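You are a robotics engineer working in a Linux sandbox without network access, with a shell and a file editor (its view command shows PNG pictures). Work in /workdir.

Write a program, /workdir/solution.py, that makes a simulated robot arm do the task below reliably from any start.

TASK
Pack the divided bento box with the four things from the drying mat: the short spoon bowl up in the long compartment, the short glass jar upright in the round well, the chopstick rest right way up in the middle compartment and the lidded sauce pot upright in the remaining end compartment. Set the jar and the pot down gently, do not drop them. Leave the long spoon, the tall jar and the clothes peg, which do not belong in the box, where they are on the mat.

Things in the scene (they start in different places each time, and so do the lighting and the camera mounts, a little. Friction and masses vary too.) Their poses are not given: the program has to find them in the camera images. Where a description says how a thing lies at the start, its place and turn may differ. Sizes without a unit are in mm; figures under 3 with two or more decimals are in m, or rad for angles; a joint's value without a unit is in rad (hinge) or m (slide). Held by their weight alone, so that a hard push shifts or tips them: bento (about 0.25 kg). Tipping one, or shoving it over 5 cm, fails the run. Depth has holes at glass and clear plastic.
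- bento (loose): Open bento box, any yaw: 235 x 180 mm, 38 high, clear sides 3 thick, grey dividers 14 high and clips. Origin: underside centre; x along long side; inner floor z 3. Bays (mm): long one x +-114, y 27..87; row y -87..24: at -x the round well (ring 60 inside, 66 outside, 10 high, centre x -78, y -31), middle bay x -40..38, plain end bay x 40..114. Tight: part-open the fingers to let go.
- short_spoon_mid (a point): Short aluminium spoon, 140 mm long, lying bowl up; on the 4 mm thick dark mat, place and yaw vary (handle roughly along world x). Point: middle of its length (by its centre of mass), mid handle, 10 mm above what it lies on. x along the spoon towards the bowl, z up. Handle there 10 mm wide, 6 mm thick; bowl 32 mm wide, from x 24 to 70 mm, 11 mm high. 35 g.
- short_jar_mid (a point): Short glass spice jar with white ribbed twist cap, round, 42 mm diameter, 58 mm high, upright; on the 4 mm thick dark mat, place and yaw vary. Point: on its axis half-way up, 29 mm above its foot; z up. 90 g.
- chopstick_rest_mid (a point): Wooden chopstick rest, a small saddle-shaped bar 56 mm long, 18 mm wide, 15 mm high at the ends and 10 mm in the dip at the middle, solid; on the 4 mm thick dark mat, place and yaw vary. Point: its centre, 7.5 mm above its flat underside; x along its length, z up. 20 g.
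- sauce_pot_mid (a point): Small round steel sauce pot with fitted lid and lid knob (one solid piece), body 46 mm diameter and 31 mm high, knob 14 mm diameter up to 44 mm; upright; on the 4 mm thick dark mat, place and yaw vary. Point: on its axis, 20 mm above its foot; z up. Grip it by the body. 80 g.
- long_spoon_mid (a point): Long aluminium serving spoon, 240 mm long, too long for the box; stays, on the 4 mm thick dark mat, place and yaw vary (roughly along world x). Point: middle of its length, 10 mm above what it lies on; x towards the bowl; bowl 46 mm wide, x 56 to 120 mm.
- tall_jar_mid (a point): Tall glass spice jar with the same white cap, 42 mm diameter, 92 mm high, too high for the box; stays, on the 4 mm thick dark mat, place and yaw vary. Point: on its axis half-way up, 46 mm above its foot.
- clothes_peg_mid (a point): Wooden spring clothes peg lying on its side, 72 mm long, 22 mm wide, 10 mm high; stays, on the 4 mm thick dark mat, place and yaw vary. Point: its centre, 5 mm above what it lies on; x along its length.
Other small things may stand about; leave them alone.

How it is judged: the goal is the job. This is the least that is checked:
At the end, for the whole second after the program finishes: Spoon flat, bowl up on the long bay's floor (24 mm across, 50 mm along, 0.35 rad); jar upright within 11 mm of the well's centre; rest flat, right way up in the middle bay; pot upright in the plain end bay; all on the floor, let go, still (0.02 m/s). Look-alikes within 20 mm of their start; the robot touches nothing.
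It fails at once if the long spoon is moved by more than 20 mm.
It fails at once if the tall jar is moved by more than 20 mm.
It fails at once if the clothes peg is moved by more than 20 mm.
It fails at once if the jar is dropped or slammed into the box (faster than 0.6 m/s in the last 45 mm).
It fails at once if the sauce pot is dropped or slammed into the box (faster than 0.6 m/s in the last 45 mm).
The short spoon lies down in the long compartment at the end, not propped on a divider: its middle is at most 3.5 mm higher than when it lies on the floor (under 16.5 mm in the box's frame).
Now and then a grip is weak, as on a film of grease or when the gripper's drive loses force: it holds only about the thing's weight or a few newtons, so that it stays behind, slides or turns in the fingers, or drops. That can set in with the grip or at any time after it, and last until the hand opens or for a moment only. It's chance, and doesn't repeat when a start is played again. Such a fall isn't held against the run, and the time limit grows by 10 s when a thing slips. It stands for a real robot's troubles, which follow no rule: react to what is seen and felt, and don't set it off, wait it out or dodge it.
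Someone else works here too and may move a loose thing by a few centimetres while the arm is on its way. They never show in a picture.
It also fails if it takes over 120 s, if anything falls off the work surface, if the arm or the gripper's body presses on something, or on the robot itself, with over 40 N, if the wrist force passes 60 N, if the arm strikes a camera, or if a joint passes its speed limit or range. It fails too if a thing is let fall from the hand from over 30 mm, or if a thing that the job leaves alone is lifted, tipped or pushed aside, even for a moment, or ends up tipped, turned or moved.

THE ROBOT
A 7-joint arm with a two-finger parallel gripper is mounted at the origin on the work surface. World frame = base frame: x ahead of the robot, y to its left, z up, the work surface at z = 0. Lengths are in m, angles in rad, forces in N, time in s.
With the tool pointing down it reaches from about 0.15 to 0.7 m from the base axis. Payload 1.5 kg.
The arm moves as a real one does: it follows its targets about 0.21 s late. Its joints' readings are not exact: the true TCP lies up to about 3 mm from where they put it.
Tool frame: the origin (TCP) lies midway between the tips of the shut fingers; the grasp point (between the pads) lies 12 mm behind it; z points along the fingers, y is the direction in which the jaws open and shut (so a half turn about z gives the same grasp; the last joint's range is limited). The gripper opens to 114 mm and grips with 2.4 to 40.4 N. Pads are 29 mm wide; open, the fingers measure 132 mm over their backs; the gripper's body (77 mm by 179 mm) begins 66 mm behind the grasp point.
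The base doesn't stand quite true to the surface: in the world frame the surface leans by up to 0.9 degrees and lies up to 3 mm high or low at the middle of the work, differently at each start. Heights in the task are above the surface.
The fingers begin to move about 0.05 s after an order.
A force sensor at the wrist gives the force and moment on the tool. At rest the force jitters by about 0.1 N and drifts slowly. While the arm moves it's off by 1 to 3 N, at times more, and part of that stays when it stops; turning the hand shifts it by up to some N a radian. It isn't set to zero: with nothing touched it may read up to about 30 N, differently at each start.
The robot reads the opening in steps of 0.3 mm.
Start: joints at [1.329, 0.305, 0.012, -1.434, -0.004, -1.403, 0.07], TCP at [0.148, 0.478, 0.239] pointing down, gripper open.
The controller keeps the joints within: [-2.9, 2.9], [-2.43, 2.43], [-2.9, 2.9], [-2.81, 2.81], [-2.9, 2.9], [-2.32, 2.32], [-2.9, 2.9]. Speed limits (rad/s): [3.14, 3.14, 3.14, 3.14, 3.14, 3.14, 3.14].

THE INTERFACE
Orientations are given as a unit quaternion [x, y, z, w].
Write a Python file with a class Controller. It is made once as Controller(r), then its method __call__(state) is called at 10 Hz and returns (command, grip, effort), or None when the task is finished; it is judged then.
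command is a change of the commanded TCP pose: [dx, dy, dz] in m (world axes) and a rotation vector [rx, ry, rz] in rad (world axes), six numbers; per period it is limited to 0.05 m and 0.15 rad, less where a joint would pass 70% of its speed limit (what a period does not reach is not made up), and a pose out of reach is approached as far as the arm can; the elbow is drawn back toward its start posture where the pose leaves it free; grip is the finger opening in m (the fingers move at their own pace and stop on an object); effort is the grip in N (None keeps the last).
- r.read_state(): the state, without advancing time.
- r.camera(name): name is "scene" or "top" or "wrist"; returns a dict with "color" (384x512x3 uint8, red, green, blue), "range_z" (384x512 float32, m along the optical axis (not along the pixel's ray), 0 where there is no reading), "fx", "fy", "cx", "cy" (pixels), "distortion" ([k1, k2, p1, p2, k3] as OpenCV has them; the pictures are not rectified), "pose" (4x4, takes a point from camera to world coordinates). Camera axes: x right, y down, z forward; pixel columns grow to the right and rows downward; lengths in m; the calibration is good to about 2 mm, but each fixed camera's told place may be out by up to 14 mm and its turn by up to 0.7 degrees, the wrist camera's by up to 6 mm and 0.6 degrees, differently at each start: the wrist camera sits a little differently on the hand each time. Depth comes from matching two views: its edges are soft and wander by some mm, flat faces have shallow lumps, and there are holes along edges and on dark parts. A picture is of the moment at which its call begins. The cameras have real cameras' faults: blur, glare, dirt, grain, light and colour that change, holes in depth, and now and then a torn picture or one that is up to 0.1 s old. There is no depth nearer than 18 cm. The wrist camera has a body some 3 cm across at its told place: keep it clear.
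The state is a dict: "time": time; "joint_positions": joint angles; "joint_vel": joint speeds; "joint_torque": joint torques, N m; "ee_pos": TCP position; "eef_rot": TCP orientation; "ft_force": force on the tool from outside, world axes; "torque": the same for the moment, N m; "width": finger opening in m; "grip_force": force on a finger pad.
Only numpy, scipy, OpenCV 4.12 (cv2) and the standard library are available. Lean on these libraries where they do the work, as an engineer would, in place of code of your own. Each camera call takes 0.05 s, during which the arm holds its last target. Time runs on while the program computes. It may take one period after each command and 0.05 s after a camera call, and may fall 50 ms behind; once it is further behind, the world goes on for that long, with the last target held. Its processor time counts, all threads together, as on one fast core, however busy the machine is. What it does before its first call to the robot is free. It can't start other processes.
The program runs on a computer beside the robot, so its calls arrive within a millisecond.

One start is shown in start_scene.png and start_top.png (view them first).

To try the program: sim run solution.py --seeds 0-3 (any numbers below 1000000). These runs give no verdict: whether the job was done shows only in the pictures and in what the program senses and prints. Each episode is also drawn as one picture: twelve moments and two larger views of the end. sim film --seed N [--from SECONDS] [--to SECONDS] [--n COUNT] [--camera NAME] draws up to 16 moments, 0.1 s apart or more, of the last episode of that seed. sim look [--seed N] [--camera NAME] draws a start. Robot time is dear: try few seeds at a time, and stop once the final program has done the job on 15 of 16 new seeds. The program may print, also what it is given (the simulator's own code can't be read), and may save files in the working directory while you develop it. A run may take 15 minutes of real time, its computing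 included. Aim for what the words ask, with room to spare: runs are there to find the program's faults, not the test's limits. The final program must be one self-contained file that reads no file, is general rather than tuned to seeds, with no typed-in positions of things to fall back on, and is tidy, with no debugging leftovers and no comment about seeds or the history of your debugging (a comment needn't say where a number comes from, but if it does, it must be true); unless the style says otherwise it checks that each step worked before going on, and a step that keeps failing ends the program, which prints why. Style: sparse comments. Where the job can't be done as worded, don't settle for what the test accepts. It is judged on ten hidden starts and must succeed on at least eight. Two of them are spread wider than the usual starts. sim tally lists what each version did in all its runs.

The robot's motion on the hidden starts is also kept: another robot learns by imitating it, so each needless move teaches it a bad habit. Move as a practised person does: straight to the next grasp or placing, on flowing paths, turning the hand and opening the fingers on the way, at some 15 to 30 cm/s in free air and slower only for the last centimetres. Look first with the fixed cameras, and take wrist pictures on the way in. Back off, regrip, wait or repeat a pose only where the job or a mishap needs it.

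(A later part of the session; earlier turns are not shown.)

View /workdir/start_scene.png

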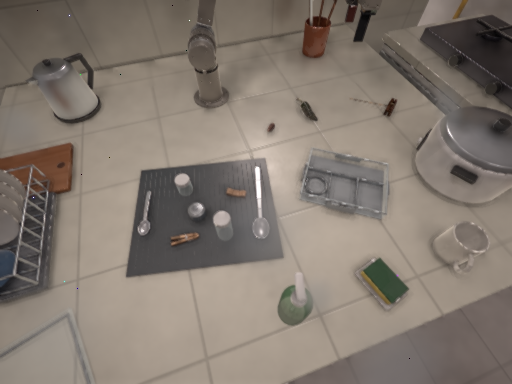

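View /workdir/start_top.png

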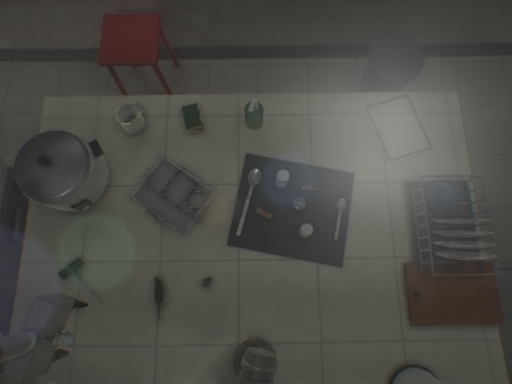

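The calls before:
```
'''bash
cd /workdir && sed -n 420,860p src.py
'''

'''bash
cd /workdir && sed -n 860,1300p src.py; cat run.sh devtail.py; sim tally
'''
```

```text

    metal, wood = material_maps(views, grid, free)
    for name in ("long spoon", "spoon"):
        yaws = np.r_[fan(0, 0.9, 0.06), fan(np.pi, 0.9, 0.06)]
        add(name, *match(grid, [(SHAPES[name].pattern, metal * free)], yaws))
        grid.blank(free, things[name], 12 * MM)

    # Of the two wooden pieces the rest is the shorter and the higher.
    pieces = []
    for _ in range(2):
        xy = match(grid, [(SHAPES["rest"].pattern, wood * free)], fan(0, np.pi / 2, 0.26))[0]
        patch = Grid(xy, 0.06, grid.cell)
        local = cv2.getRectSubPix(wood * free, patch.size, tuple((xy - grid.corner) / grid.cell))
        rest, peg = (match(patch, [(SHAPES[name].pattern, local)], fan(0, 1.7, 0.1)) for name in ("rest", "peg"))
        rise = np.mean([np.subtract(*relief(view, SHAPES["rest"], *rest[:2], MAT)[:3:2]) for view in views])
        pieces.append((rest[2] / peg[2] + 40 * np.nan_to_num(rise, nan=7 * MM), rest, peg))
        grid.blank(free, Thing("peg", *peg[:2], 0), 8 * MM)
    pieces.sort(key=lambda piece: piece[0])
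    add("peg", *pieces[0][2])
    add("rest", *pieces[1][1])
    return things


# ---------------------------------------------------------------- wrist camera

def mount_error(view, state):
    """The wrist camera's offset from its told place (camera axes), from the outline of the fingertips."""
    points, along, outward = [], [], []
    for side in (-1, 1):
        y, back = side * state["width"] / 2, side * (state["width"] / 2 + 9 * MM)
        for start, end, count, out in (
                ((-0.012, y, 0), (0.011, y, 0), 12, (0, -side, 0)),
                ((-0.0142, y, -0.003), (-0.0142, y, -0.035), 12, (-1, 0, 0)),
                ((0.0155, back - side * 0.0045, 0), (0.0155, back - side * 0.0015, 0), 5, (1, 0, 0)),
                ((0.0155, back, -0.003), (0.0155, back, -0.035), 12, (1, 0, 0))):
            points += list(np.linspace(start, end, count))
            along += [np.subtract(end, start)] * count
            outward += [out] * count
    hand = Rotation.from_quat(state["eef_rot"])

    def pixels(tool, error=np.zeros(3)):
        seen = (hand.apply(tool) + state["ee_pos"] - view.pose[:3, 3]) @ view.pose[:3, :3] - error
        return cv2.projectPoints(seen, np.zeros(3), np.zeros(3), view.matrix, view.distortion)[0][:, 0]

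    points = np.array(points)
    told = pixels(points)
    normal = (pixels(points + 0.01 * np.array(along)) - told)[:, ::-1] * [1, -1]
    normal *= np.sign(((pixels(points + 0.1 * MM * np.array(outward)) - told) * normal).sum(1, keepdims=True))
    normal /= np.linalg.norm(normal, axis=1, keepdims=True)
    grey = cv2.GaussianBlur(np.float32(view.color[..., 1]), (0, 0), 0.7)

    def shade(uv):
        return map_coordinates(grey, [uv[..., 1], uv[..., 0]], order=1, mode="nearest") + 5

    shifts = np.mgrid[-20:21, -20:21].reshape(2, -1).T[:, None]
    contrast = np.log(shade(told + shifts + 2.5 * normal) / shade(told + shifts - 2.5 * normal))
    edge = told + shifts[np.clip(contrast, -0.5, 0.5).mean(1).argmax()]
    for span in (5, 2.5):
        steps = np.arange(-span, span, 0.1)[:, None, None]
        rise = shade(edge + (steps + 0.7) * normal) - shade(edge + (steps - 0.7) * normal)
        edge = edge + steps[rise.argmax(0), 0] * normal

        # x[3] is how far the bright background blooms into the dark fingers, in pixels.
        def misfit(x):
            return np.r_[((pixels(points, x[:3] * MM) - edge) * normal).sum(1) - x[3], 2 * (x[3] - 1.2)]

        fit = least_squares(misfit, [0, 0, 0, 1.2], loss="cauchy", f_scale=0.5)
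        edge = pixels(points, fit.x[:3] * MM)
    good = np.median(abs(fit.fun)) < 0.8 and np.linalg.norm(fit.x[:3]) < 11
    return fit.x[:3] * MM if good else None


def sight(view, posture, xy, yaw, reach, turn, perched=False, others=(), clutter=()):
    """Look for a shape within `reach` of `xy` and `turn` of `yaw`: (x, y, yaw, base, score) or None.

    A `perched` thing may rest on something, so that it stands higher than the surface around it.
    """
    shape = SHAPES[posture]
    slack = 18 * MM if perched else 0

    def fit(grid, base, low, high, yaws):
        raised, flat = view.band(grid, base + shape.face + slack / 2, base + low, base + high + slack)
        for other in others:
            if SHAPES[other.posture].top + 5 * MM > low:
                grid.blank(raised, other, 4 * MM)
        for point in clutter:
            cv2.circle(raised, grid.cells(point).tolist(), int(0.02 / grid.cell), 0, -1)
        layers = [(shape.pattern, raised), (shape.body, -0.5 * flat)]
        if shape.glass:
            layers.append((shape.glass, -0.4 * (raised + flat)))
        return match(grid, layers, yaws)

    xy, yaw, score = fit(Grid(xy, reach + shape.radius, 3 * MM), 0, max(shape.band[0] - 4 * MM, 6 * MM),
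                         shape.band[1] + 4 * MM, fan(yaw, min(turn, shape.period / 2), 7 * MM / shape.radius))
    base = relief(view, shape, xy, yaw, 0)[2] if score > 0.12 else np.nan
    if np.isnan(base):
        return None
    step = 2.5 * MM / shape.radius
    xy, yaw, score = fit(Grid(xy, 7 * MM + shape.radius, 1.4 * MM), base, *shape.band,
                         fan(yaw, 2.5 * step if shape.period else 0, step))
    high, low, base, seen = relief(view, shape, xy, yaw, base)
    LOG('sight', posture, xy, yaw, score, seen, high - base, high - low, view.ground(xy) + base)
    if perched:
        base = np.clip(high - shape.tell.mean(), base, base + slack)
    in_view = seen > (0.65 if perched or posture == "long spoon" else 0.45) and score > 0.5 * seen
    unlike = high - base < shape.tell[0] or high - base > shape.tell[1] or high - low < shape.step
    if in_view and not unlike and np.isfinite(base):
        return np.r_[xy, yaw, view.ground(xy) + base, score * (0.6 if np.isnan(high) else 1)]
    return None


def lean(view, found):
    """Slope of a sighted jar's cap."""
    shape, xy = SHAPES["jar"], found[:2]
    grid = Grid(xy, shape.radius, 1.5 * MM)
    top = found[3] - view.ground(xy) + shape.face
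    inner = 0.8 * shape.inside
    h = grid.read(view.sample(view.height, grid, top), inner + xy)
    on = abs(h - top) < 10 * MM
    return np.hypot(*np.linalg.lstsq(np.c_[inner[on], np.ones(on.sum())], h[on], rcond=None)[0][:2])


def sight_box(view, xy, yaw, reach, turn):
    """The same for the box, by its dividers, ring and rim."""
    def layers(grid, base):
        return [(BOX_INSIDE, view.band(grid, *base + np.array([15, 9.5, 22]) * MM)[0]),
                (BOX_RIM, view.band(grid, *base + np.array([38, 29, 43]) * MM)[0])]

    def floor():
        grid = Grid(xy, 0.14, 2 * MM)
        h = grid.read(view.sample(view.height, grid, 0), turned(BOX_FLOOR, yaw) + xy)
        h = h[abs(h) < 6 * MM]
        return np.median(h) - FLOOR if len(h) > 150 else np.nan

    grid = Grid(xy, reach + BOX_RIM.radius, 4.5 * MM)
    xy, yaw, _ = match(grid, layers(grid, -1.5 * MM), fan(yaw, turn, 0.06))
    base = floor()
    if np.isnan(base):
        return None
    grid = Grid(xy, 7 * MM + BOX_RIM.radius, 2 * MM)
    fine = layers(grid, base)
    xy, yaw, score = match(grid, fine, fan(yaw, 0.045, 0.022))

    # Lines in one direction alone would leave the box free to slide along them.
    crosswise, lengthwise = (sum(grid.read(seen, turned(line, yaw) + xy).mean() for (_, seen), line in zip(fine, lines))
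                             for lines in (BOX_CROSSWISE, BOX_LENGTHWISE))
    LOG('sight', 'box', xy, yaw, score, crosswise, lengthwise, view.ground(xy) + base)
    if score > 0.17 and min(crosswise, lengthwise) > 0.13:
        return np.r_[xy, yaw, view.ground(xy) + base, score]
    return None


# ---------------------------------------------------------------- hand and paths

DOWN = Rotation.from_quat([1, 0, 0, 0])
SPEED, CLIMB, DESCENT, TURN_RATE = 0.30, 0.22, 0.18, 1.15
TOUCH = 4.0
PERIOD, DELAY, SMOOTHING = 0.1, 0.1, 0.115


def attitude(pose):
    return Rotation.from_euler("ZYX", np.asarray(pose)[..., 3:]) * DOWN


def angles(rotation):
    return (rotation * DOWN.inv()).as_euler("ZYX")


def clearance(poses, opening, points, load=None):
    """Distance from the hand (and its load, a box in tool axes) to the nearest point, for each pose."""
    poses = np.atleast_2d(poses)
    near = np.all((points[:, :2] > poses[:, :2].min(0) - 0.16) & (points[:, :2] < poses[:, :2].max(0) + 0.16), axis=1)
    near &= points[:, 2] > poses[:, 2].min() - 0.09
    if not near.any():
        return np.full(len(poses), 0.05)
    local = np.float32((points[near] - poses[:, None, :3]) @ attitude(poses).as_matrix())
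    x, y, z = np.moveaxis(local, -1, 0)
    side, gap = abs(y), opening / 2
    parts = [((0, gap + 0.0045, -0.039), (0.0155, 0.0045, 0.039), side),
             ((0, gap + 0.018, -0.073), (0.021, 0.018, 0.005), side),
             ((0, 0, -0.178), (0.0385, 0.0895, 0.1), y),
             ((0.066, 0.024, -0.17), (0.028, 0.025, 0.025), y)]
    if load is not None:
        parts.append((*load, y))
    nearest = np.inf
    for centre, half, across in parts:
        out = [np.maximum(abs(v - float(c)) - float(h), 0) for v, c, h in zip((x, across, z), centre, half)]
        nearest = np.minimum(nearest, (out[0] ** 2 + out[1] ** 2 + out[2] ** 2).min(1))
    return np.minimum(np.sqrt(nearest), 0.05)


def feasible(poses):
    """Within reach, and within the ranges of the last two joints."""
    pointing = attitude(poses).apply([0, 0, 1])
    wrist = poses[:, :3] - HAND * pointing - [0, 0, SHOULDER]
    span, azimuth = np.linalg.norm(wrist, axis=1), np.arctan2(wrist[:, 1], wrist[:, 0])
    bend = np.arccos(np.clip((FOREARM ** 2 + span ** 2 - UPPER_ARM ** 2) / (2 * FOREARM * span), -1, 1))
    slope = np.arcsin(wrist[:, 2] / span) - bend
    forearm = np.c_[np.cos(slope) * np.cos(azimuth), np.cos(slope) * np.sin(azimuth), np.sin(slope)]
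    flex = np.arccos((forearm * pointing).sum(1))
    twist = abs(poses[:, 3] - azimuth) + 0.5 * np.arccos(np.clip(-pointing[:, 2], -1, 1))
    return (span < REACH) & (flex < 2.25) & (twist < 2.55)


class Path:
    """Up, across and down as one flowing move.

    The move across starts when the share `early` of the climb is still to go, and the descent
    starts `overlap` seconds before it ends. From high up, `glide` loses height all the way.
    """
    LEVEL = [0, 1, 3, 4, 5]

    def __init__(self, start, rate, goal, cruise, early=1.0, overlap=0.0, glide=False):
        self.goal, self.cruise, self.start, self.rate = goal, cruise, start, rate
        change, climb = goal - start, abs(cruise - start[2])
        distance = np.linalg.norm(change[:2])
        across = max(1.5 * distance / SPEED, 1.5 * np.linalg.norm(change[3:] * [1, 1.5, 1.5]) / TURN_RATE,
                     np.sqrt(6 * distance / 0.7), 3 * np.linalg.norm(rate[:2]), 0.3)
        self.top = max(1.5 * climb / CLIMB, np.sqrt(6 * climb / 1.2), 3 * abs(rate[2]), 0.01)
        self.leave = 0.0 if glide or np.linalg.norm(rate[:2]) > 0.02 else (1 - early) * self.top
        self.arrive = self.leave + across
        if glide:
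            self.top = max(self.top, self.arrive - overlap)
        self.level = CubicHermiteSpline([self.leave, self.arrive], [start[self.LEVEL], goal[self.LEVEL]],
                                        [rate[self.LEVEL], np.zeros(5)])
        self.sink_at(max(self.arrive - overlap, self.top + 0.01))

    def sink_at(self, time, wary=False):
        """Start the descent at `time`; a wary one is slow over a longer stretch."""
        self.sink, drop = time, self.cruise - self.goal[2]
        knots = [(0, self.start[2], self.rate[2]), (self.top, self.cruise, 0)]
        last, speed = (0.032, 0.05) if wary else (0.018, 0.07)
        if drop > last + 0.02:
            near = time + max(1.3 * (drop - last) / DESCENT, 0.62)
            knots += [(time, self.cruise, 0), (near, self.goal[2] + last, -speed),
                      (near + 2.2 * last / speed, self.goal[2], 0)]
        elif drop > 0:
            knots += [(time, self.cruise, 0), (time + 0.4 + 15 * drop, self.goal[2], 0)]
        self.height = CubicHermiteSpline(*zip(*knots))
        self.end = max(knots[-1][0], self.arrive)

    def __call__(self, t, order=0):
        level = self.level(np.clip(t, self.leave, self.arrive), order)
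        return np.insert(level, 2, self.height(np.clip(t, 0, self.height.x[-1]), order), axis=-1)


def plan_path(start, rate, goal, lowest, leaving, arriving):
    """The lowest and most rounded path that keeps its distance.

    `leaving` and `arriving` give the clearance of poses with the fingers as they are at either end.
    """
    line = np.linspace(start, goal, 24)
    for cruise in np.arange(lowest, 0.33, 0.015):
        line[:, 2] = cruise
        if arriving(line).min() > 0.025:
            break
    glide = start[2] > cruise + 0.02

    def keeps_clear(room, poses, end):
        strayed = np.linalg.norm(poses[:, :2] - end[:2], axis=1) + 0.05 * abs(poses[:, 3] - end[3])
        found = room(np.vstack([end, poses]))
        return np.all(found[1:] >= np.minimum(0.02, min(found[0], 0.008) - 0.001 + 0.7 * strayed))

    for early in (0.8, 0.65, 0.5, 0.35, 0.2, 0.0):
        path = Path(start, rate, goal, cruise, early, glide=glide)
        if keeps_clear(leaving, path(np.linspace(path.leave, path.top, 12)), start):
            break
    for overlap in (0.45, 0.3, 0.15, 0.0):
        path = Path(start, rate, goal, cruise, early, overlap, glide)
        if keeps_clear(arriving, path(np.linspace(path.sink, path.arrive, 8)), goal):
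            break
    return path


class Arm:
    """Turns wanted hand poses into commands, and takes out the steady error between the two."""

    def __init__(self, state):
        self.pose = np.r_[state["ee_pos"], angles(Rotation.from_quat(state["eef_rot"]))]
        self.wanted, self.rate, self.sent = self.pose.copy(), np.zeros(6), self.pose.copy()
        self.error = np.zeros(6)
        self.history = [(state["time"], self.sent)]
        self.opening, self.effort = state["width"], GRIP
        self.state, self.forces = state, []

    def sense(self, state):
        self.state = state
        self.forces = self.forces[-30:] + [state["ft_force"][2]]
        self.pose = np.r_[state["ee_pos"], angles(Rotation.from_quat(state["eef_rot"]))]
        self.pose[3] = self.sent[3] + wrap(self.pose[3] - self.sent[3])

    def adapt(self):
        times, sent = map(np.array, zip(*self.history[-24:]))
        ages = np.arange(0.005, 0.8, 0.01)
        past = np.array([np.interp(self.state["time"] - DELAY - ages, times, column) for column in sent.T]).T
        expected = np.average(past, 0, np.exp(-ages / SMOOTHING))
        speed = np.linalg.norm((past[0] - expected) * [1, 1, 1, 0.15, 0.15, 0.15]) / SMOOTHING
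        miss = self.pose - expected - self.error
        # Small errors made on the move fade by themselves, so they are learnt only when slow.
        lost = np.linalg.norm(miss[:3]) > 0.02 or np.linalg.norm(miss[3:]) > 0.06
        self.error += 0.4 * miss / (1 if lost else 1 + (speed / 0.045) ** 2)

    def halt(self):
        """Give up whatever the hand still has to sink."""
        self.wanted, self.rate = np.r_[self.wanted[:2], max(self.wanted[2], self.pose[2]), self.wanted[3:]], np.zeros(6)

    def command(self, wanted, now):
        self.wanted = wanted
        change = wanted - self.error - self.sent
        change /= max(1, np.linalg.norm(change[:3]) / 0.049, np.linalg.norm(change[3:]) / 0.145)
        turn = (attitude(self.sent + change) * attitude(self.sent).inv()).as_rotvec()
        self.history += [(now + 1e-3, self.sent), (now + PERIOD, self.sent + change)]
        self.sent = self.sent + change
        return np.r_[change[:3], turn], self.opening, self.effort


# ---------------------------------------------------------------- grasps

GRIP = 15.0
RELEASE = 0.016
IMPOSSIBLE = 1000
BAYS = {"jar": (-0.078, -0.031), "pot": (0.077, -0.031), "rest": (-0.001, -0.031), "spoon": (0.0, 0.057)}
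LEEWAY = {"jar": (0.0105, 0.0105), "pot": (0.016, 0.034), "rest": (0.025, 0.04), "spoon": (0.045, 0.018)}
ROUND = np.radians(np.arange(0, 360, 15))
HEADINGS = {"jar": ROUND, "pot": ROUND, "rest": np.radians([0, 90, 180, 270]), "spoon": np.radians([0, 180])}


@dataclass
class Grasp:
    """A hand pose in a thing's own frame, the thing's width there and how much the grasp is disliked."""
    local: np.ndarray
    width: float
    cost: float

    @property
    def opening(self):
        return self.width + 0.028


def grasps(posture):
    found = []

    def add(headings, height, width, pitches=(0,), rolls=(0,), shifts=(0,), cost=0.0):
        for heading, pitch, roll, shift in product(headings, np.radians(pitches), np.radians(rolls), shifts):
            corner = 15.5 * abs(np.sin(pitch)) + (width / 2 + 23) * abs(np.sin(roll))
            z = max(height, 4 + corner)
            local = np.array([shift * MM, 0, z * MM, heading, pitch, roll])
            dislike = cost + 3 * abs(pitch) + 12 * abs(roll) + 0.05 * abs(shift - shifts[0])
            found.append(Grasp(local, width * MM, dislike))

    if posture in FALLEN:
        # Lean over the thing's top, so that leaning as far the other way stands it up.
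        heading, width, middle, ahead = {"lying jar": (0, 42, 21, 8), "lying pot": (0, 45, 22, 7),
                                         "lying rest": (np.pi / 2, 56, 9, 3)}[posture]
        for flip, pitch in product((0, 1), np.radians([30, 45, 58])):
            z = max(middle - 9 * np.cos(pitch), 3.5 + 15.5 * np.sin(pitch))
            xy = turned([ahead - 12 * np.sin(pitch), 0], heading)
            local = np.r_[xy * MM, z * MM, heading + flip * np.pi, -pitch if flip else pitch, 0]
            found.append(Grasp(local, width * MM, 3 * abs(pitch - np.pi / 4)))
    elif posture == "jar":
        add(ROUND, 29, 42, (0, -15, 15))
    elif posture == "pot":
        add(ROUND, 13, 46, (0, -15, 15))
    elif posture == "rest":
        add((np.pi, 0), 4.5, 18, (0, -12, 12, -24, 24))
        add((np.pi / 2, -np.pi / 2), 5, 56, (0, -12, 12), cost=0.7)
    else:
        add((0, np.pi), 5, 10, (0, -12, 12, -24, 24), (0, -9, 9), (0, -20))
    return found


def stood_up(local, posture):
    """The same hold once the thing is upright, raised if the fingertips would reach below its foot."""
    if posture not in FALLEN:
        return local
    fall, lying, upright = FALLEN[posture]
    pose = np.r_[fall.inv().apply(local[:3] - [0, 0, lying]) + [0, 0, upright], angles(fall.inv() * attitude(local))]
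    pose[2] = max(pose[2], 0.003 + 0.0155 * abs(np.sin(pose[4])))
    return pose


def hand_poses(local, xy, yaw, base):
    """World poses for hand poses given in the frame of a thing."""
    poses = np.array(local, float, ndmin=2)
    c, s = np.cos(yaw), np.sin(yaw)
    x, y = poses[:, 0].copy(), poses[:, 1].copy()
    poses[:, 0], poses[:, 1] = xy[0] + c * x - s * y, xy[1] + s * x + c * y
    poses[:, 2] += base
    poses[:, 3] += yaw
    return poses


def unwound(poses):
    """The poses with their yaws on the side of a full turn that the last joint allows."""
    azimuth = np.arctan2(poses[:, 1], poses[:, 0])
    poses[:, 3] = azimuth + wrap(poses[:, 3] - azimuth)
    return poses


def awkwardness(poses, opening, points):
    """Cost of tight, far-flung or twisted poses, in the same coin as a radian of turning."""
    room = clearance(poses, opening, points)
    tight = 0.35 * (np.maximum(0.016 - room, 0) / 0.004) ** 2 + 20 * (room < 0.004)
    stretched = ~feasible(poses + [0, 0, 0.1, 0, 0, 0])
    twist = abs(poses[:, 3] - np.arctan2(poses[:, 1], poses[:, 0]))
    return tight + 1.5 * stretched + 0.4 * twist + IMPOSSIBLE * ((room < 0.001) | ~feasible(poses))


# ---------------------------------------------------------------- the job

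class Mishap(Exception):
    """A step went wrong in a way that another try may mend."""


class WeakGrip(Exception):
    """The grip gave way as the thing was about to be lifted."""


class Controller:
    def __init__(self, r):
        self.r = r
        self.arm = None
        self.things, self.clutter = {}, np.empty((0, 3))
        self.mount, self.drift = np.zeros(3), np.zeros(2)
        self.held = self.load = self.taken = self.last_held = self.backlog = None
        self.weakest = GRIP
        self.placed, self.checked = [], set()
        self.steps = self.job()

    def __call__(self, state):
        self.arm = self.arm or Arm(state)
        self.arm.sense(state)
        if self.backlog:
            self.study(*self.backlog)
        try:
            return next(self.steps, None)
        except Failure as why:
            print(f"Stopped: {why}.")
            return None

    def job(self):
```

```text
    def job(self):
        self.look_around()
        mishaps = dict.fromkeys(BAYS, 0)
        while len(self.checked) < len(BAYS):
            to_pack = [name for name in BAYS if name not in self.placed]
            name = to_pack[0] if to_pack else next(name for name in self.placed[::-1] if name not in self.checked)
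            try:
                if to_pack:
                    yield from self.pack(name)
                else:
                    yield from self.inspect(name)
            except Mishap as why:
                print(f"The {name}: {why}.")
                mishaps[name] += 1
                if mishaps[name] > 4:
                    raise Failure(f"the {name} could not be packed in five tries")
                yield from self.recover(name)
        if self.arm.wanted[2] < 0.1:
            yield from self.move(np.r_[self.arm.wanted[:2], 0.13, self.arm.wanted[3:]])
        print("All four things are packed.")

    # Seeing

    def look_around(self):
        for tries_left in (2, 1, 0):
            views = [View([self.r.camera(name) for _ in range(3)]) for name in ("top", "scene")]
            try:
                self.things = survey(views)
                break
            except Failure:
                if not tries_left:
                    raise
        self.clutter = clutter(views, self.things)
        fits = []
        for _ in range(4):
            state = self.r.read_state()
            fit = mount_error(View([self.r.camera("wrist")]), state)
            fits += [] if fit is None else [fit]
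            if len(fits) == 2:
                break
        if fits:
            self.mount = np.mean(fits, 0)
        LOG('mount', fits)

    def wrist_view(self, centre):
        view = View([self.r.camera("wrist")], self.mount)
        return view if view.level(centre, 0.16, 0.9 * MM) else None

    def others(self, name):
        return [thing for thing in self.things.values() if thing.name not in ("box", name)]

    def note(self, thing, found):
        """Believe a sighting once another agrees with it, as a picture may be late or torn."""
        if found is None:
            return
        period = FULL_TURN if thing.name == "box" else SHAPES[thing.posture].period
        found[2] = thing.yaw + (wrap(found[2] - thing.yaw, period) if period else 0)
        thing.sightings = thing.sightings[-4:] + [found]
        recent = np.array(thing.sightings)
        agree = np.linalg.norm((recent - found) * [1, 1, 0.05, 0.6, 0], axis=1) < 5.5 * MM
        if agree[-3:].sum() < 2:
            return
        *xy, thing.yaw, thing.base, _ = np.average(recent[agree], 0, recent[agree, 4] ** 2)
        thing.xy, thing.fixes = np.array(xy), thing.fixes + 1
        if thing.name == "box":
            for name in self.placed:
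                self.things[name].xy = self.bay(name)

    def watch(self, target, reach=0.07):
        """Take a wrist picture of the target; the rest of the picture is studied in the next period."""
        view = self.wrist_view(target.xy)
        if view is None:
            return
        if target.name == "box":
            self.note(target, sight_box(view, target.xy, target.yaw, reach, 0.43))
        else:
            others = self.others(target.name) if target.perched or target.fallen else ()
            self.note(target, sight(view, target.posture, target.xy, target.yaw, reach, 0.8, target.perched, others))
        self.backlog = view, target

    def study(self, view, target):
        self.backlog = None
        if target.name == "box":
            for name in set(self.placed) - self.checked:
                self.check_seat(view, name)
            return
        for thing in self.others(target.name):
            if thing.name not in self.placed and np.linalg.norm(thing.xy - target.xy) < 0.16:
                self.note(thing, sight(view, thing.posture, thing.xy, thing.yaw, 0.045, 0.25))

        # What the wrist camera has not seen yet shares the fixed cameras' error with what it has.
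        seen = [thing for thing in self.things.values() if thing.fixes and thing.name not in self.placed]
        if seen and not self.placed:
            self.drift = np.median([thing.xy - thing.surveyed for thing in seen], 0)
            for thing in self.things.values():
                if not thing.fixes:
                    thing.xy = thing.surveyed + self.drift

    def check_seat(self, view, name):
        """Tick a thing off if the picture shows it standing level on the floor of its bay."""
        thing, box = self.things[name], self.things["box"]
        found = sight(view, name, thing.xy, thing.yaw, 0.025, 0.3)
        if found is None:
            return
        offset = turned(found[:2] - self.bay(name), -box.yaw)
        LOG('seat', name, offset, found[3] - box.base - FLOOR, found[4], lean(view, found) if name == 'jar' else 0)
        if np.all(abs(offset) < LEEWAY[name]) and (name != "jar" or lean(view, found) < 0.12):
            self.checked.add(name)

    # Planning

    def bay(self, name):
        box = self.things["box"]
        return box.xy + turned(BAYS[name], box.yaw)

    def obstacles(self, without):
        return np.vstack([self.clutter + [*self.drift, 0], self.things["box"].points]
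                         + [thing.points for thing in self.others(without)])

    def bay_poses(self, name, local, headings):
        box = self.things["box"]
        local = np.broadcast_to(local, (len(headings), 6))
        return unwound(hand_poses(local, self.bay(name), box.yaw + headings, box.base + FLOOR))

    def placing_costs(self, name, local, width, yaw, points):
        """Cost of setting the thing down with each heading, for a hand that comes with `yaw`."""
        poses = self.bay_poses(name, local, HEADINGS[name])
        return abs(poses[:, 3] - yaw) + awkwardness(poses, width + RELEASE, points)

    def choose_grasp(self, name):
        thing, points = self.things[name], self.obstacles(name)
        options = grasps(thing.posture)
        poses = unwound(hand_poses([g.local for g in options], thing.xy, thing.yaw, thing.base))
        costs = abs(poses[:, 3] - self.arm.wanted[3]) + [g.cost for g in options]
        for opening in {g.opening for g in options}:
            same = np.array([g.opening == opening for g in options])
            costs[same] += awkwardness(poses[same], opening, points)
        best, least = None, np.inf
        for rank, i in enumerate(np.argsort(costs)):
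            if costs[i] < least and (rank < 12 or least > 15):
                local = stood_up(options[i].local, thing.posture)
                total = costs[i] + 0.8 * self.placing_costs(name, local, options[i].width, poses[i, 3], points).min()
                if total < least:
                    best, least = i, total
        LOG('grasp', name, options[best].local, options[best].width, least, clearance(poses[best], options[best].opening, points))
        if least > IMPOSSIBLE / 2:
            raise Failure(f"there is no way to take the {thing.posture} to its bay without hitting something")
        return options[best]

    # Moving

    def tick(self, wanted, rate=np.zeros(6), touching=False):
        if self.held:
            self.mind_grip()
        if not touching:
            self.arm.adapt()
        self.arm.rate = rate
        yield self.arm.command(wanted, self.r.read_state()["time"])

    def mind_grip(self):
        """Notice a lost thing; a grip that fails right at the lift is answered by setting the thing back."""
        arm, force = self.arm, self.arm.state["grip_force"]
        self.weakest = min(self.weakest, force)
        if force > 0.2:
            self.last_held = arm.pose[:2] + 0.2 * arm.rate[:2]
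        if arm.state["width"] < self.held.width - 0.004:
            raise Mishap("it slipped out of the fingers")
        if force < 0.35 * GRIP and np.linalg.norm((arm.pose - self.taken)[:3]) < 0.02:
            raise WeakGrip

    def let_go(self, width):
        arm = self.arm
        self.held = self.load = None
        arm.opening = width + RELEASE
        pose = np.r_[arm.wanted[:2], arm.pose[2] + 0.001, arm.wanted[3:]]
        for _ in range(8):
            yield from self.tick(pose, touching=True)
            if arm.state["width"] > width + 0.004:
                break

    def move(self, goal):
        """Go to a pose in free air; a climb comes mostly first."""
        start = self.arm.wanted
        path = Path(start, self.arm.rate, goal, goal[2], early=0.3 if start[2] < 0.11 else 1.0)
        for t in np.arange(PERIOD, path.end + PERIOD, PERIOD):
            yield from self.tick(path(t), path(t, 1))

    def approach(self, name, target, aim, lowest, touch=TOUCH):
        """Bring the hand to the target, which is watched on the way in, until it is there or touches.

        `aim(afresh)` gives the pose and finger opening for the target's latest place; the path stays at least
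        `lowest` above the surface until the target has been seen. Returns the pose and the unloaded force reading.
        """
        arm, known = self.arm, target.fixes - target.fallen
        for _ in range(6):
            goal, opening = aim(True)
            points = self.obstacles(name)
            path = plan_path(arm.wanted, arm.rate, goal, target.base + lowest,
                             lambda poses: clearance(poses, arm.opening, points, self.load),
                             lambda poses: clearance(poses, opening, points, self.load))
            LOG('path', goal, path.leave, path.arrive, path.sink, path.end, path.cruise)
            least_room = min(0.007, clearance(goal, opening, points)[0] - 0.003)
            shift, unloaded, t, last = np.zeros(6), None, 0.0, self.r.read_state()["time"] - PERIOD
            while t < path.end:
                above = arm.pose[2] - target.base
                wary = self.held is not None and self.weakest < 0.9 * GRIP
                if wary and t < path.sink:
                    path.sink_at(path.sink, wary)
                if not self.held and (above > 0.07 or t > path.sink):
                    arm.opening = opening
                if t > path.sink:
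                    if unloaded is None or above > lowest - 0.01:
                        unloaded = np.median(arm.forces[-5:])
                    if arm.forces[-1] - unloaded > (touch if above < 0.075 else touch + 3):
                        return goal, unloaded
                near = np.linalg.norm(arm.pose[:2] - goal[:2]) < 0.15 and t > path.arrive - 1.1
                if near and above > lowest - (0.085 if target.in_doubt else 0.06):
                    self.watch(target)
                    goal = aim(False)[0]
                    if clearance(goal, opening, self.obstacles(name))[0] < least_room:
                        break
                else:
                    self.glance_back()
                off = goal - path.goal - shift
                if np.linalg.norm(off[:2]) + 0.05 * abs(off[3]) > (0.012 if t > path.sink + 0.1 else 0.028):
                    break
                now = self.r.read_state()["time"]
                t, last = t + np.clip(now - last, PERIOD, 1.5 * PERIOD), now
                if target.fixes == known and t > path.sink:
                    if t > path.arrive + 0.8:
                        yield from self.seek(target, path(path.sink), known)
                        break
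                    path.sink_at(t, wary)
                shift += 0.5 * off
                yield from self.tick(path(t) + shift, path(t, 1))
            else:
                return goal, np.median(arm.forces[-12:-5]) if unloaded is None else unloaded
        raise Mishap(f"the {target.name} does not hold still")

    def glance_back(self):
        """On the way up from the box, check the thing just set down."""
        if self.placed and self.placed[-1] not in self.checked and not self.held:
            thing, pose = self.things[self.placed[-1]], self.arm.pose
            if pose[2] > thing.base + SHAPES[thing.name].top + 0.045 and np.linalg.norm(pose[:2] - thing.xy) < 0.09:
                view = self.wrist_view(thing.xy)
                if view:
                    self.check_seat(view, thing.name)

    def lookout(self, xy, height):
        """A pose from which the wrist camera has a clear view of `xy`."""
        yaw = self.arm.wanted[3]
        pose = np.r_[xy - turned([0.05, 0], yaw), height, yaw, 0, 0]
        while not feasible(unwound(pose[None]))[0]:
            pose[:2] *= 0.98
            pose[3] -= 0.02 * (pose[3] - np.arctan2(pose[1], pose[0]))
        return pose

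    def seek(self, target, pose, known):
        """The target has not shown up, so look from further back."""
        goal = self.lookout(pose[:2], pose[2] + 0.03)
        yield from self.move(goal)
        for _ in range(6):
            self.watch(target, 0.11)
            if target.fixes > known:
                return
            yield from self.tick(goal)
        if target.name == "box":
            raise Failure("the box cannot be seen any more")
        raise Mishap("it is not where it was")

    # The steps of the job

    def pack(self, name):
        thing, grasp = self.things[name], None

        def aim(afresh):
            nonlocal grasp
            if afresh:
                grasp = self.choose_grasp(name)
            return unwound(hand_poses(grasp.local, thing.xy, thing.yaw, thing.base))[0], grasp.opening

        goal, unloaded = yield from self.approach(name, thing, aim, 0.122 + 0.5 * SHAPES[thing.posture].top)
        for _ in range(3):
            yield from self.grip(thing, grasp, goal, unloaded)
            try:
                return (yield from self.place(name))
            except WeakGrip:
                print(f"The {name}: the grip gave way, taking hold again.")
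                unloaded = yield from self.set_back(grasp, goal)
        raise Mishap("the grip keeps giving way")

    def set_back(self, grasp, goal):
        """Break off the lift and open the fingers around the thing; gives the unloaded force reading."""
        arm = self.arm
        self.held = self.load = None
        unloaded = np.median(arm.forces[-12:])
        for step in range(20):
            left = arm.pose[2] - goal[2]
            touching = step > 1 and arm.forces[-1] - unloaded > TOUCH
            if left < 0.006 or touching or arm.state["width"] < grasp.width - 0.004:
                arm.opening = grasp.opening
            if step > 2 and (left < 0.005 or touching) and arm.state["width"] > grasp.width + 0.006:
                break
            yield from self.tick(np.r_[goal[:2], max(goal[2], arm.pose[2] - 0.015), goal[3:]], touching=True)
        return unloaded

    def grip(self, thing, grasp, goal, unloaded):
        arm, shape, name = self.arm, SHAPES[thing.posture], thing.name
        width, wide = np.inf, arm.state["width"]
        for step in range(20):
            if arm.forces[-1] - unloaded > TOUCH and arm.state["width"] > grasp.width + 0.004:
                if arm.pose[2] - goal[2] > 0.006:
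                    raise Mishap("the fingers met something on the way down")
                goal[2] = arm.pose[2] + 0.002
            if arm.pose[2] - goal[2] < 0.005 or step > 5:
                arm.opening = 0.0
            still, width = abs(arm.state["width"] - width) < 0.0005, arm.state["width"]
            if still and arm.opening == 0 and (width < wide - 0.002 or arm.state["grip_force"] > 0.5 * GRIP):
                break
            yield from self.tick(goal, touching=width < grasp.width + 0.015)
        LOG('closed', name, width, arm.pose - goal, arm.state['grip_force'], arm.forces[-1] - unloaded)
        if abs(width - grasp.width) > 0.005:
            raise Mishap(f"the fingers shut to {width / MM:.0f} mm, not {grasp.width / MM:.0f} mm")

        # The pads centre the thing between them; along them it is held where the hand came to rest.
        ahead = turned([1, 0], grasp.local[3]) * turned(arm.pose[:2] - goal[:2], -goal[3])[0]
        local = np.r_[grasp.local[:2] + ahead, arm.pose[2] - thing.base, grasp.local[3:]]
        self.held = Grasp(stood_up(local, thing.posture), width, 0)
        self.taken, self.last_held, self.weakest = goal.copy(), thing.xy, GRIP
        sagging = [*thing.xy, thing.base - 0.25 * shape.top]
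        body = attitude(goal).inv().apply(np.vstack([thing.points, sagging]) - goal[:3])
        self.load = (body.max(0) + body.min(0)) / 2, np.ptp(body, axis=0) / 2

    def place(self, name):
        arm, box, thing, grasp = self.arm, self.things["box"], self.things[name], self.held
        heading = None

        def aim(afresh):
            nonlocal heading
            if afresh:
                costs = self.placing_costs(name, grasp.local, grasp.width, arm.wanted[3], self.obstacles(name))
                heading = HEADINGS[name][[costs.argmin()]]
            return self.bay_poses(name, grasp.local, heading)[0], grasp.width

        # Touching down early means either a divider underneath or that the thing has slid in the fingers.
        for touch in (TOUCH, 10.0, 10.0):
            goal, unloaded = yield from self.approach(name, box, aim, 0.108, touch)
            pose, deepest = arm.wanted.copy(), goal[2] - min(0.006, 0.6 * grasp.local[2])
            for _ in range(12):
                if arm.forces[-1] - unloaded > 2.0 or arm.pose[2] < deepest:
                    break
                pose[2] -= 0.001
                yield from self.tick(pose.copy())
            LOG('down', name, arm.pose - goal, arm.forces[-1] - unloaded, arm.state['width'])
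            if arm.pose[2] - goal[2] < (0.0065 if touch == TOUCH else 0.022):
                break
            arm.halt()
        else:
            raise Failure(f"something is in the way of the {name} in its bay")
        yield from self.let_go(grasp.width)
        thing.xy, thing.yaw, thing.base = self.bay(name), box.yaw + heading[0], box.base + FLOOR
        thing.fallen = thing.perched = False
        self.placed.append(name)

    def inspect(self, name):
        """Look at a thing in the box that no picture has shown yet."""
        thing, start = self.things[name], self.arm.wanted
        goal = self.lookout(thing.xy, thing.base + 0.15)
        path = Path(start, self.arm.rate, goal, goal[2], early=0.4 if start[2] < 0.11 else 1.0)
        for t in np.arange(PERIOD, path.end + 0.8, PERIOD):
            if t > path.end - 0.3:
                self.watch(self.things["box"])
            yield from self.tick(path(t), path(t, 1))
            if name in self.checked and t > path.end:
                return
        self.placed.remove(name)
        raise Mishap("it does not sit properly in its bay")

    def recover(self, name):
        """Rise and find the thing again, in whatever posture it has come to rest."""
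        arm, thing = self.arm, self.things[name]
        guess = self.last_held if self.held else thing.xy
        self.held, self.load, thing.sightings = None, None, []
        arm.opening = max(arm.opening, arm.state["width"] + 0.012)
        if arm.pose[2] < 0.08:
            arm.halt()
        for offset in ((0, 0), (0.16, 0), (0, 0.2), (-0.16, 0), (0, -0.2)):
            spot = guess + offset
            goal = self.lookout(spot, 0.17)
            if any(offset) and clearance(np.linspace(arm.wanted, goal, 12), arm.opening, self.obstacles(name)).min() < 0.025:
                continue
            yield from self.move(goal)
            for _ in range(5):
                yield from self.tick(goal)
                if self.search(thing, spot):
                    return
        raise Failure(f"the {name} is lost, or lies in a way that the hand cannot put right")

    def search(self, thing, spot):
        """Try one picture for each posture of the thing; True once two pictures agree."""
        view = self.wrist_view(spot)
        if view is None:
            return False
        clutter = np.unique(self.clutter[:, :2], axis=0) + self.drift
        around = self.others(thing.name), clutter[np.linalg.norm(clutter - spot, axis=1) < 0.3]
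        for perched in (False, True):
            finds = []
            for fallen, posture in enumerate((thing.name, "lying " + thing.name)):
                if posture in SHAPES:
                    for yaw in (0, np.pi) if SHAPES[posture].period > np.pi else (0,):
                        found = sight(view, posture, spot, yaw, 0.14, np.pi / 2 + 0.1, perched, *around)
                        finds += [] if found is None else [(found[4], fallen, found)]
            if finds:
                _, thing.fallen, found = max(finds, key=lambda find: find[0])
                thing.perched, known = perched, thing.fixes
                if not thing.sightings:
                    thing.yaw = found[2]
                self.note(thing, found)
                return thing.fixes > known
        return False
#!/bin/bash
cd /workdir; if [ -f src.py ]; then cat src.py devtail.py > dev.py; else cat p1.py p2.py devtail.py > dev.py; fi
sim run dev.py --seeds $1 > out.txt; grep -v FILE out.txt
awk '/^seed [0-9]+:/{s=$2; sub(":","",s)} /FILE/{print "mv",$2 ".pkl","d/run" s ".pkl"}' out.txt | sh

import pickle as _pk, time as _tm
_L=[];_C=[None]
def LOG(*a): _L.append((_C[0].r.r.read_state()['time'] if _C[0] else 0,)+a)
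class _R:
    def __init__(s,r): s.r=r; s.pics=[]; s.n=0
    def read_state(s): return s.r.read_state()
    def camera(s,n):
        st=s.r.read_state();c=s.r.camera(n);s.pics.append((n,st,dict(c,color=c['color'][::3,::3].copy(),range_z=(c['range_z']*4e4).astype('u2')) if n=='wrist' and s.n<170 else None));s.n+=1;return c
_Base=Controller
class Controller(_Base):
    def __init__(s,r):
        super().__init__(_R(r));_C[0]=s;s.tr=[];s.f='d/r_%d'%_tm.time_ns();print('FILE',s.f);s.n=0
        s.fh=open(s.f+'.pkl','wb')
    def __call__(s,st):
        t=_tm.process_time()
        try: o=super().__call__(st)
        except Exception:
            import traceback;traceback.print_exc();o=None
        a=s.arm
        _pk.dump((st,a.wanted.copy(),a.pose.copy(),a.error.copy(),a.opening,_tm.process_time()-t,[tuple(repr(x) if isinstance(x,(Grasp,Thing)) else x for x in l) for l in _L],s.r.pics),s.fh);s.fh.flush();_L.clear();s.r.pics=[]
        return o
versions 1-1: 2 runs
version 2, probe.py: 8 runs, on seeds 2-9; peak wrist force 0 N, highest fall 0 mm, largest shift of a thing to be left alone 0 mm
version 3, probe2.py: 1 runs, on seeds 0; peak wrist force 1 N, highest fall 0 mm, largest shift of a thing to be left alone 0 mm
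version 4, probe.py: 24 runs, on seeds 10-33; peak wrist force 1 N, highest fall 0 mm, largest shift of a thing to be left alone 0 mm
version 5, dev.py: 1 runs, on seeds 0; peak wrist force 9 N, highest fall 0 mm, largest shift of a thing to be left alone 0 mm
version 6, dev.py: 4 runs, on seeds 0-3; peak wrist force 8 N, highest fall 0 mm, largest shift of a thing to be left alone 0 mm
version 7, dev.py: 8 runs, on seeds 0-7; peak wrist force 10 N, highest fall 0 mm, largest shift of a thing to be left alone 0 mm
version 8, devd.py: 4 runs, on seeds 10-13; peak wrist force 9 N, highest fall 70 mm, largest shift of a thing to be left alone 2 mm
version 9, devd.py: 1 runs, on seeds 14; peak wrist force 6 N, highest fall 6 mm, largest shift of a thing to be left alone 0 mm
version 10, devd.py: 1 runs, on seeds 15; peak wrist force 7 N, highest fall 11 mm, largest shift of a thing to be left alone 0 mm
version 11, devd.py: 1 runs, on seeds 16; peak wrist force 6 N, highest fall 26 mm, largest shift of a thing to be left alone 0 mm
version 12, dev.py: 8 runs, on seeds 20-27; peak wrist force 8 N, highest fall 0 mm, largest shift of a thing to be left alone 0 mm
version 13, dev.py: 8 runs, on seeds 20-27; peak wrist force 9 N, highest fall 0 mm, largest shift of a thing to be left alone 0 mm
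The program as it stands hasn't run.
```

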